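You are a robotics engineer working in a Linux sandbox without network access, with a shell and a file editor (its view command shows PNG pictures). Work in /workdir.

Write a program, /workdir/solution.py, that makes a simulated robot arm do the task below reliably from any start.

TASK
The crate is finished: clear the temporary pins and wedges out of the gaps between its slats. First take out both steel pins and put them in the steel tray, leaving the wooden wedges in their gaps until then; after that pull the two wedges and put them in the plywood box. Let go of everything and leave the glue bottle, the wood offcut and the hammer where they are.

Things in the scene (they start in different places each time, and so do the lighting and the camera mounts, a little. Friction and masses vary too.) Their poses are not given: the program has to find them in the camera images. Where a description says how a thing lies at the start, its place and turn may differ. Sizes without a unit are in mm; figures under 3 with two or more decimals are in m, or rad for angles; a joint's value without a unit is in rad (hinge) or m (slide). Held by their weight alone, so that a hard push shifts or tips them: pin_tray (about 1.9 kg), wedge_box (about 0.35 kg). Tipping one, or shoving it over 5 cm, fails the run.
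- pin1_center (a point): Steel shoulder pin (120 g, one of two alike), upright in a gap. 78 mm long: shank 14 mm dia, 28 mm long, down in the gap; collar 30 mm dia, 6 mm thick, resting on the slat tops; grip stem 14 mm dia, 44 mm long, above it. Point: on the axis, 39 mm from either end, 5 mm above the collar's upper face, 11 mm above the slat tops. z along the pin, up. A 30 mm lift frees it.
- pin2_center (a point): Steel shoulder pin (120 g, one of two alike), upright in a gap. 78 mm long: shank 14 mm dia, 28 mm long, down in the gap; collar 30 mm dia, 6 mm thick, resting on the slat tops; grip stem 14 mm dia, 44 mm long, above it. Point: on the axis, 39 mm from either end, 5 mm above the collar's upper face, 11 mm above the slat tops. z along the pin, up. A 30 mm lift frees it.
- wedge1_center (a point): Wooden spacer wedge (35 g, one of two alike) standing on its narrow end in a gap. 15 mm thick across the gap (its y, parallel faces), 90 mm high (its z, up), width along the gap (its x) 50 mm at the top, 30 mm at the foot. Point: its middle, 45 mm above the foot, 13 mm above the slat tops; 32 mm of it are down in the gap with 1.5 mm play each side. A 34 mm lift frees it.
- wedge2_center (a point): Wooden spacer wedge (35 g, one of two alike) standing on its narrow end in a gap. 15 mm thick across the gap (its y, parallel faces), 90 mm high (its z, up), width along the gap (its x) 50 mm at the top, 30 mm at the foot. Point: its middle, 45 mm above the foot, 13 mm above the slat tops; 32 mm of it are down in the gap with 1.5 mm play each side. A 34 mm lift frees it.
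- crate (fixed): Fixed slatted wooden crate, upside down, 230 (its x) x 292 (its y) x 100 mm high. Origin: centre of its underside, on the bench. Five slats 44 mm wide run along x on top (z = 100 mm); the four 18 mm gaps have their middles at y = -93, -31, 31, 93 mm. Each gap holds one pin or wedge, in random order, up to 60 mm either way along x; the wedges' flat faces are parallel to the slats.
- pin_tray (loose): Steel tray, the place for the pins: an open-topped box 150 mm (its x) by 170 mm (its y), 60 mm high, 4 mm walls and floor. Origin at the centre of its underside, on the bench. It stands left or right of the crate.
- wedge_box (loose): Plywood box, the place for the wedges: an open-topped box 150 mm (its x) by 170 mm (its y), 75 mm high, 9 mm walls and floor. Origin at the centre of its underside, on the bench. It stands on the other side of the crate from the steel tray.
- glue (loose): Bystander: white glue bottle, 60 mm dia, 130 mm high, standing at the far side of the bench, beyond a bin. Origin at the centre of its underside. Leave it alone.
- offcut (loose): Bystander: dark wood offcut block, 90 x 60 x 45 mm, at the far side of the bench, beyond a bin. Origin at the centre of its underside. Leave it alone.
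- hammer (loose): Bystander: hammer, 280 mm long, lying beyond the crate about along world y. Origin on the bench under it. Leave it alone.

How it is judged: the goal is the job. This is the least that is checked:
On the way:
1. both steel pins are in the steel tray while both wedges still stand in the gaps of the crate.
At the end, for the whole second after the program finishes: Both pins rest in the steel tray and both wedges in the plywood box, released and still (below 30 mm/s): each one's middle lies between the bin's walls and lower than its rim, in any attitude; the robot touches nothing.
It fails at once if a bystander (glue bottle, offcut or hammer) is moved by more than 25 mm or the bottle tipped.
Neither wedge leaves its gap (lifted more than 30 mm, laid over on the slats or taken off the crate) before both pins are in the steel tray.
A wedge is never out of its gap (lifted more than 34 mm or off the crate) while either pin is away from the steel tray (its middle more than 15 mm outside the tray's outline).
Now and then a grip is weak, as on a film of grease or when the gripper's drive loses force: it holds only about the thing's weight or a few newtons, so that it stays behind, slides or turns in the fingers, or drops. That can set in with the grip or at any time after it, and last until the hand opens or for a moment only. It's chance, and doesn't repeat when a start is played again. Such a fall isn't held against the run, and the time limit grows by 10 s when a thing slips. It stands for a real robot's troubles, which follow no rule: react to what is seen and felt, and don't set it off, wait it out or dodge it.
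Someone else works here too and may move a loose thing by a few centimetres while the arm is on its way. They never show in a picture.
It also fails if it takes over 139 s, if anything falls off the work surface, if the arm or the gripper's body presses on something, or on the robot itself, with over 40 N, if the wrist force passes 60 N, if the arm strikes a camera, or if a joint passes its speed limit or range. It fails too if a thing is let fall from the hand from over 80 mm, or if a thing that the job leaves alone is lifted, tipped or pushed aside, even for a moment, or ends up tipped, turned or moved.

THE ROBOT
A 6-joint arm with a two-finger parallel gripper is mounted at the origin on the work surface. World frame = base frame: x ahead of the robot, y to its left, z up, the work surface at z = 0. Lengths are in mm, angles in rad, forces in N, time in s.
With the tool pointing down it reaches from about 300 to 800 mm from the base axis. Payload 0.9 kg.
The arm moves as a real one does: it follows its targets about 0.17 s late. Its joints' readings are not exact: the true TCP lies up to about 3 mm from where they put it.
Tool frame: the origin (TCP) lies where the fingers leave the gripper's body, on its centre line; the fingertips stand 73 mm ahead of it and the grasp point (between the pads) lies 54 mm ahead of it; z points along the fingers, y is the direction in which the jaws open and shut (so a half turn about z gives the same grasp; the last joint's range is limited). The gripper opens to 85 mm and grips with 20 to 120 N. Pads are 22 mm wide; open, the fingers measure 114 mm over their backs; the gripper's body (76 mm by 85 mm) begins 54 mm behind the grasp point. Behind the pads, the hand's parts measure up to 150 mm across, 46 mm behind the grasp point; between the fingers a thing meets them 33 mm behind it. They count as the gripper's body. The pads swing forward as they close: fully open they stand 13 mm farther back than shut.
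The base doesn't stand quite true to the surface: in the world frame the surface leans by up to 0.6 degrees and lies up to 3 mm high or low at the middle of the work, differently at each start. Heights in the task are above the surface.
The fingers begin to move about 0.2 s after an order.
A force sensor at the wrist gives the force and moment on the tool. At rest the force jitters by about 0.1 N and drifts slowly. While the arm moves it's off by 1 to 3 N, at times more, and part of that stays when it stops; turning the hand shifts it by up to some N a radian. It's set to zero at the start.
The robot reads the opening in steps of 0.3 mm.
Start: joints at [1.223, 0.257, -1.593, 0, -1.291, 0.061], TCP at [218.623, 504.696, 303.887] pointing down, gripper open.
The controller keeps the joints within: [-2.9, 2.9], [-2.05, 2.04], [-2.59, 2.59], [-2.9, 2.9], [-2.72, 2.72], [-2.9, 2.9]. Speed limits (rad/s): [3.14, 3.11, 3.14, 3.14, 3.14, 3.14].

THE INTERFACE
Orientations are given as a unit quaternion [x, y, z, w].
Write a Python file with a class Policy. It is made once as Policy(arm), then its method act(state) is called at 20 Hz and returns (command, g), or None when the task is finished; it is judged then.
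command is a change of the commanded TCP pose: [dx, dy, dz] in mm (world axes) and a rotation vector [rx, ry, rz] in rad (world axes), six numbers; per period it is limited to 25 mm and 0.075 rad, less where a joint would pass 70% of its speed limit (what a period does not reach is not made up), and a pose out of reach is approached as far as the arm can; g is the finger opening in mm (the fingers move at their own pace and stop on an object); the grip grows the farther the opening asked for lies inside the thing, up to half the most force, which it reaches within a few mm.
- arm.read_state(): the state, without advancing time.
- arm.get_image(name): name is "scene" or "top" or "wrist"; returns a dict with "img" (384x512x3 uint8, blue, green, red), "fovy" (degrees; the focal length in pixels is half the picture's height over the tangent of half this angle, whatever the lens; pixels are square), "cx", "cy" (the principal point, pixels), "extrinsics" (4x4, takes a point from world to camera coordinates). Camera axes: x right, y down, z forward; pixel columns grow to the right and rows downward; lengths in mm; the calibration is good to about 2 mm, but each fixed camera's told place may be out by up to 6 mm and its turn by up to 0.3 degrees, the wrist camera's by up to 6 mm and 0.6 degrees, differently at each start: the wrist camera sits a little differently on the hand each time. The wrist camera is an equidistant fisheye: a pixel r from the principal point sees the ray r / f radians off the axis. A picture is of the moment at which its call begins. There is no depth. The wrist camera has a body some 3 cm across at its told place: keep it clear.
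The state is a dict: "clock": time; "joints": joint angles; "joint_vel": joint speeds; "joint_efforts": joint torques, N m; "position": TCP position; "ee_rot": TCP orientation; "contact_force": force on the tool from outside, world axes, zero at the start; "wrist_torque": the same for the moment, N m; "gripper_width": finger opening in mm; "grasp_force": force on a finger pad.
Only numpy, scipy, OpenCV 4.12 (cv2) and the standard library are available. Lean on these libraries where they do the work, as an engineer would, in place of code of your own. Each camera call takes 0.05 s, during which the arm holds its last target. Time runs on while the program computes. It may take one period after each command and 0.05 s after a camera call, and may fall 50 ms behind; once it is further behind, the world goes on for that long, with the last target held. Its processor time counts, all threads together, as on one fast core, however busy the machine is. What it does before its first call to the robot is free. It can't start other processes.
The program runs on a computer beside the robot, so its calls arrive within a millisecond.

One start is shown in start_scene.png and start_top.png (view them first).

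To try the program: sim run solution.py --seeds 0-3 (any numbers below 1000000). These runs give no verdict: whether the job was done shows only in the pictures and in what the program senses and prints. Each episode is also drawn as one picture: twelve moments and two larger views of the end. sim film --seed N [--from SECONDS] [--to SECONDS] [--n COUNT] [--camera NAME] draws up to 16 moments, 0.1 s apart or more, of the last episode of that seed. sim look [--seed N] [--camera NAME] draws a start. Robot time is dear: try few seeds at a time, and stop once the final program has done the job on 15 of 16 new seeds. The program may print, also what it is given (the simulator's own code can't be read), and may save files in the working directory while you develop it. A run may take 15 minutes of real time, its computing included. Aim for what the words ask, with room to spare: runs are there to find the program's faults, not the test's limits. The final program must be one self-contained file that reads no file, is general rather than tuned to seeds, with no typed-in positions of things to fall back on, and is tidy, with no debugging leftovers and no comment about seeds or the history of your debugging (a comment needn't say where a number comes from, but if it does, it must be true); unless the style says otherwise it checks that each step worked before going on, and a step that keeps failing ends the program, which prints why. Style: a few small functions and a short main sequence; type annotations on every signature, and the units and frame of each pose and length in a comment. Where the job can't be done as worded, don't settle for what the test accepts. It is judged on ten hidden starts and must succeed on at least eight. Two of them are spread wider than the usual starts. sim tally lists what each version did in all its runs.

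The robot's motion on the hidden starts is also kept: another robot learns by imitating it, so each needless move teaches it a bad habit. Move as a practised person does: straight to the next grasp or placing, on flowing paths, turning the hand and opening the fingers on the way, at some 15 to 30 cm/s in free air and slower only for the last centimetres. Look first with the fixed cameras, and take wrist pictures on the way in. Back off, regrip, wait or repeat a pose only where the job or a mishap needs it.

View /workdir/start_scene.png

View /workdir/start_top.png

```bash
cd /workdir; ls -la; sim --help; sim run --help; sim look --help; sim film --help; nproc; python3 -V
```

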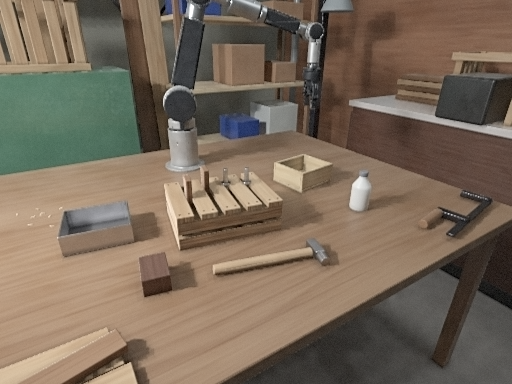

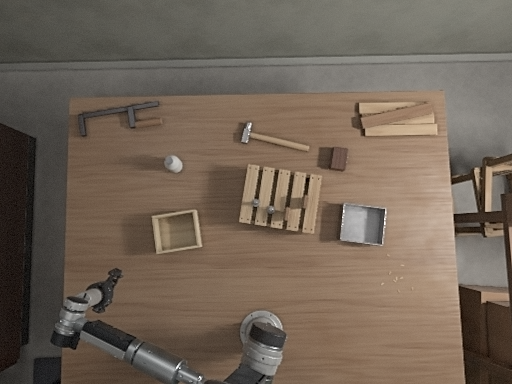

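```text
total 552
drwxr-xr-x  3 agent agent   4096 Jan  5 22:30 .
drwxr-xr-x 23 root  root    4096 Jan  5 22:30 ..
drwxr-xr-x  2 agent agent   4096 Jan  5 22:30 pics
-rw-r--r--  1 agent agent 284834 Jan  1  1970 start_scene.png
-rw-r--r--  1 agent agent 263097 Jan  1  1970 start_top.png
usage: sim [-h] {run,look,film,tally} ...

positional arguments:
  {run,look,film,tally}

options:
  -h, --help            show this help message and exit
usage: sim run [-h] [--seeds SEEDS] [--film] program

positional arguments:
  program

options:
  -h, --help     show this help message and exit
  --seeds SEEDS
  --film
usage: sim look [-h] [--seed SEED] [--camera CAMERA]

options:
  -h, --help       show this help message and exit
  --seed SEED
  --camera CAMERA
usage: sim film [-h] [--seed SEED] [--from START] [--to STOP] [--n N]
                [--camera CAMERA]

options:
  -h, --help       show this help message and exit
  --seed SEED
  --from START
  --to STOP
  --n N
  --camera CAMERA
4
Python 3.13.15
```

```bash
cd /workdir; mkdir -p data; cat > grab.py <<'E'
import numpy as np, pickle, time, os
class Policy:
    def __init__(s, arm):
        s.arm=arm
        d={n:arm.get_image(n) for n in ("scene","top","wrist")}
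        d['state']=arm.read_state()
        k="%d_%d"%(time.time()*1000,os.getpid())
        pickle.dump(d,open(f"data/start_{k}.pkl","wb"))
        np.set_printoptions(suppress=True,precision=3)
        print(k)
        for n in ("scene","top","wrist"):
            c=d[n]; print(n,c['fovy'],c['cx'],c['cy'],np.linalg.inv(c['extrinsics'])[:3].round(3).tolist())
        print(d['state'])
    def act(s,st): return None
E
sim run grab.py --seeds 0-2; ls data pics; sim look --seed 3 --camera wrist; python3 -c "import cv2,scipy,matplotlib"
```

```text
seed 0: ran (1.45 s)
  peaks (forces smoothed over 0.04 s; joint_speed as a share of its limit): {'wrist_N': 0.02, 'joint_speed': 0.0}
  printed:
    1799188239662_864
    scene 61.92482209061519 255.6214470297795 192.84116291635732 [[0.527, 0.392, -0.754, 1283.376], [0.85, -0.234, 0.472, -439.692], [0.008, -0.89, -0.456, 529.032]]
    top 51.60037542787278 251.8014079040101 191.25230943942856 [[-0.007, -0.992, 0.123, 379.275], [-1.0, 0.008, 0.004, -5.179], [-0.005, -0.123, -0.992, 1624.677]]
    wrist 59.40965128127142 255.2919629274585 191.781469737587 [[0.918, -0.384, -0.104, 266.141], [-0.398, -0.885, -0.241, 556.952], [0.001, 0.262, -0.965, 372.869]]
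    {'clock': 0.15, 'joints': array([ 1.223,  0.258, -1.594,  0.   , -1.291,  0.061]), 'joint_vel': array([ 0.   ,  0.001, -0.001, -0.001,  0.   , -0.001]), 'joint_efforts': array([  0.001, -20.802,  12.881,  -0.607,  -0.062,   0.03 ]), 'position': array([218.533, 504.485, 303.332]), 'ee_rot': array([ 0.836,  0.549, -0.   ,  0.   ]), 'contact_force': array([-0.016,  0.055, -0.015]), 'wrist_torque': array([-0.009,  0.005,  0.019]), 'grasp_force': 0.0, 'gripper_width': 85.48400000000001}
seed 1: ran (1.45 s)
  peaks (forces smoothed over 0.04 s; joint_speed as a share of its limit): {'wrist_N': 0.02, 'joint_speed': 0.0}
  printed:
    1799188239681_863
    scene 61.92482209061519 255.6214470297795 192.84116291635732 [[0.548, 0.352, -0.759, 1290.107], [0.837, -0.227, 0.499, -457.887], [0.004, -0.908, -0.419, 484.725]]
    top 51.60037542787278 251.8014079040101 191.25230943942856 [[-0.02, -0.992, 0.122, 375.104], [-1.0, 0.02, 0.001, 15.338], [-0.004, -0.122, -0.993, 1644.573]]
    wrist 59.40965128127142 255.2919629274585 191.781469737587 [[0.918, -0.384, -0.104, 266.136], [-0.398, -0.885, -0.241, 556.953], [0.001, 0.262, -0.965, 372.872]]
    {'clock': 0.15, 'joints': array([ 1.223,  0.258, -1.594,  0.   , -1.291,  0.061]), 'joint_vel': array([ 0.   , -0.001, -0.001, -0.   , -0.   ,  0.001]), 'joint_efforts': array([ -0.221, -20.462,  12.889,  -0.561,   0.022,   0.018]), 'position': array([218.53 , 504.485, 303.337]), 'ee_rot': array([ 0.836,  0.549, -0.   ,  0.   ]), 'contact_force': array([0.043, 0.008, 0.016]), 'wrist_torque': array([ 0.016, -0.001,  0.   ]), 'grasp_force': 0.0, 'gripper_width': 85.48400000000001}
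seed 2: ran (1.45 s)
  peaks (forces smoothed over 0.04 s; joint_speed as a share of its limit): {'wrist_N': 0.03, 'joint_speed': 0.0}
  printed:
    1799188239447_862
    scene 61.92482209061519 255.6214470297795 192.84116291635732 [[0.517, 0.381, -0.767, 1301.684], [0.856, -0.245, 0.455, -434.146], [-0.015, -0.892, -0.452, 512.376]]
    top 51.60037542787278 251.8014079040101 191.25230943942856 [[0.015, -0.991, 0.129, 370.017], [-1.0, -0.016, -0.011, 19.957], [0.013, -0.129, -0.992, 1647.571]]
    wrist 59.40965128127142 255.2919629274585 191.781469737587 [[0.918, -0.384, -0.104, 266.129], [-0.398, -0.885, -0.241, 556.955], [0.001, 0.262, -0.965, 372.867]]
    {'clock': 0.15, 'joints': array([ 1.223,  0.258, -1.594,  0.   , -1.291,  0.061]), 'joint_vel': array([-0.001,  0.   , -0.   ,  0.   ,  0.   , -0.   ]), 'joint_efforts': array([  0.014, -20.833,  12.843,  -0.556,  -0.055,  -0.022]), 'position': array([218.533, 504.485, 303.333]), 'ee_rot': array([ 0.836,  0.549, -0.   ,  0.   ]), 'contact_force': array([-0.025,  0.001,  0.008]), 'wrist_torque': array([0.002, 0.003, 0.001]), 'grasp_force': 0.0, 'gripper_width': 85.48400000000001}
3 run
data:
start_1799188239447_862.pkl
start_1799188239662_864.pkl
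start_1799188239681_863.pkl

pics:
picture: /workdir/pics/look_1.png
Traceback (most recent call last):
  File "<string>", line 1, in <module>
    import cv2,scipy,matplotlib
ModuleNotFoundError: No module named 'matplotlib'
```

```bash
cd /workdir; mv data/start_1799188239662_864.pkl data/s0.pkl; mv data/start_1799188239681_863.pkl data/s1.pkl; mv data/start_1799188239447_862.pkl data/s2.pkl
sim run grab.py --seeds 3-19 > out.txt; python3 - <<'E'
import re,os,pickle,cv2,numpy as np
t=open('out.txt').read()
for s,k in re.findall(r"seed (\d+):.*?printed:\s+(\S+)",t,re.S): os.rename(f"data/start_{k}.pkl",f"data/s{s}.pkl")
D=[pickle.load(open(f"data/s{i}.pkl","rb")) for i in range(20)]
def grid(L,n): return np.vstack([np.hstack(L[i:i+n]) for i in range(0,len(L),n)])
cv2.imwrite('pics/tops.png',grid([cv2.resize(d['top']['img'][100:300,110:420],None,fx=1.5,fy=1.5,interpolation=cv2.INTER_CUBIC) for d in D],4))
cv2.imwrite('pics/scenes.png',grid([d['scene']['img'][80:340,0:460] for d in D],4))
cv2.imwrite('pics/w.png',grid([d['wrist']['img'] for d in D[:4]],2))
E
```

View /workdir/pics/tops.png

View /workdir/pics/scenes.png

View /workdir/pics/w.png

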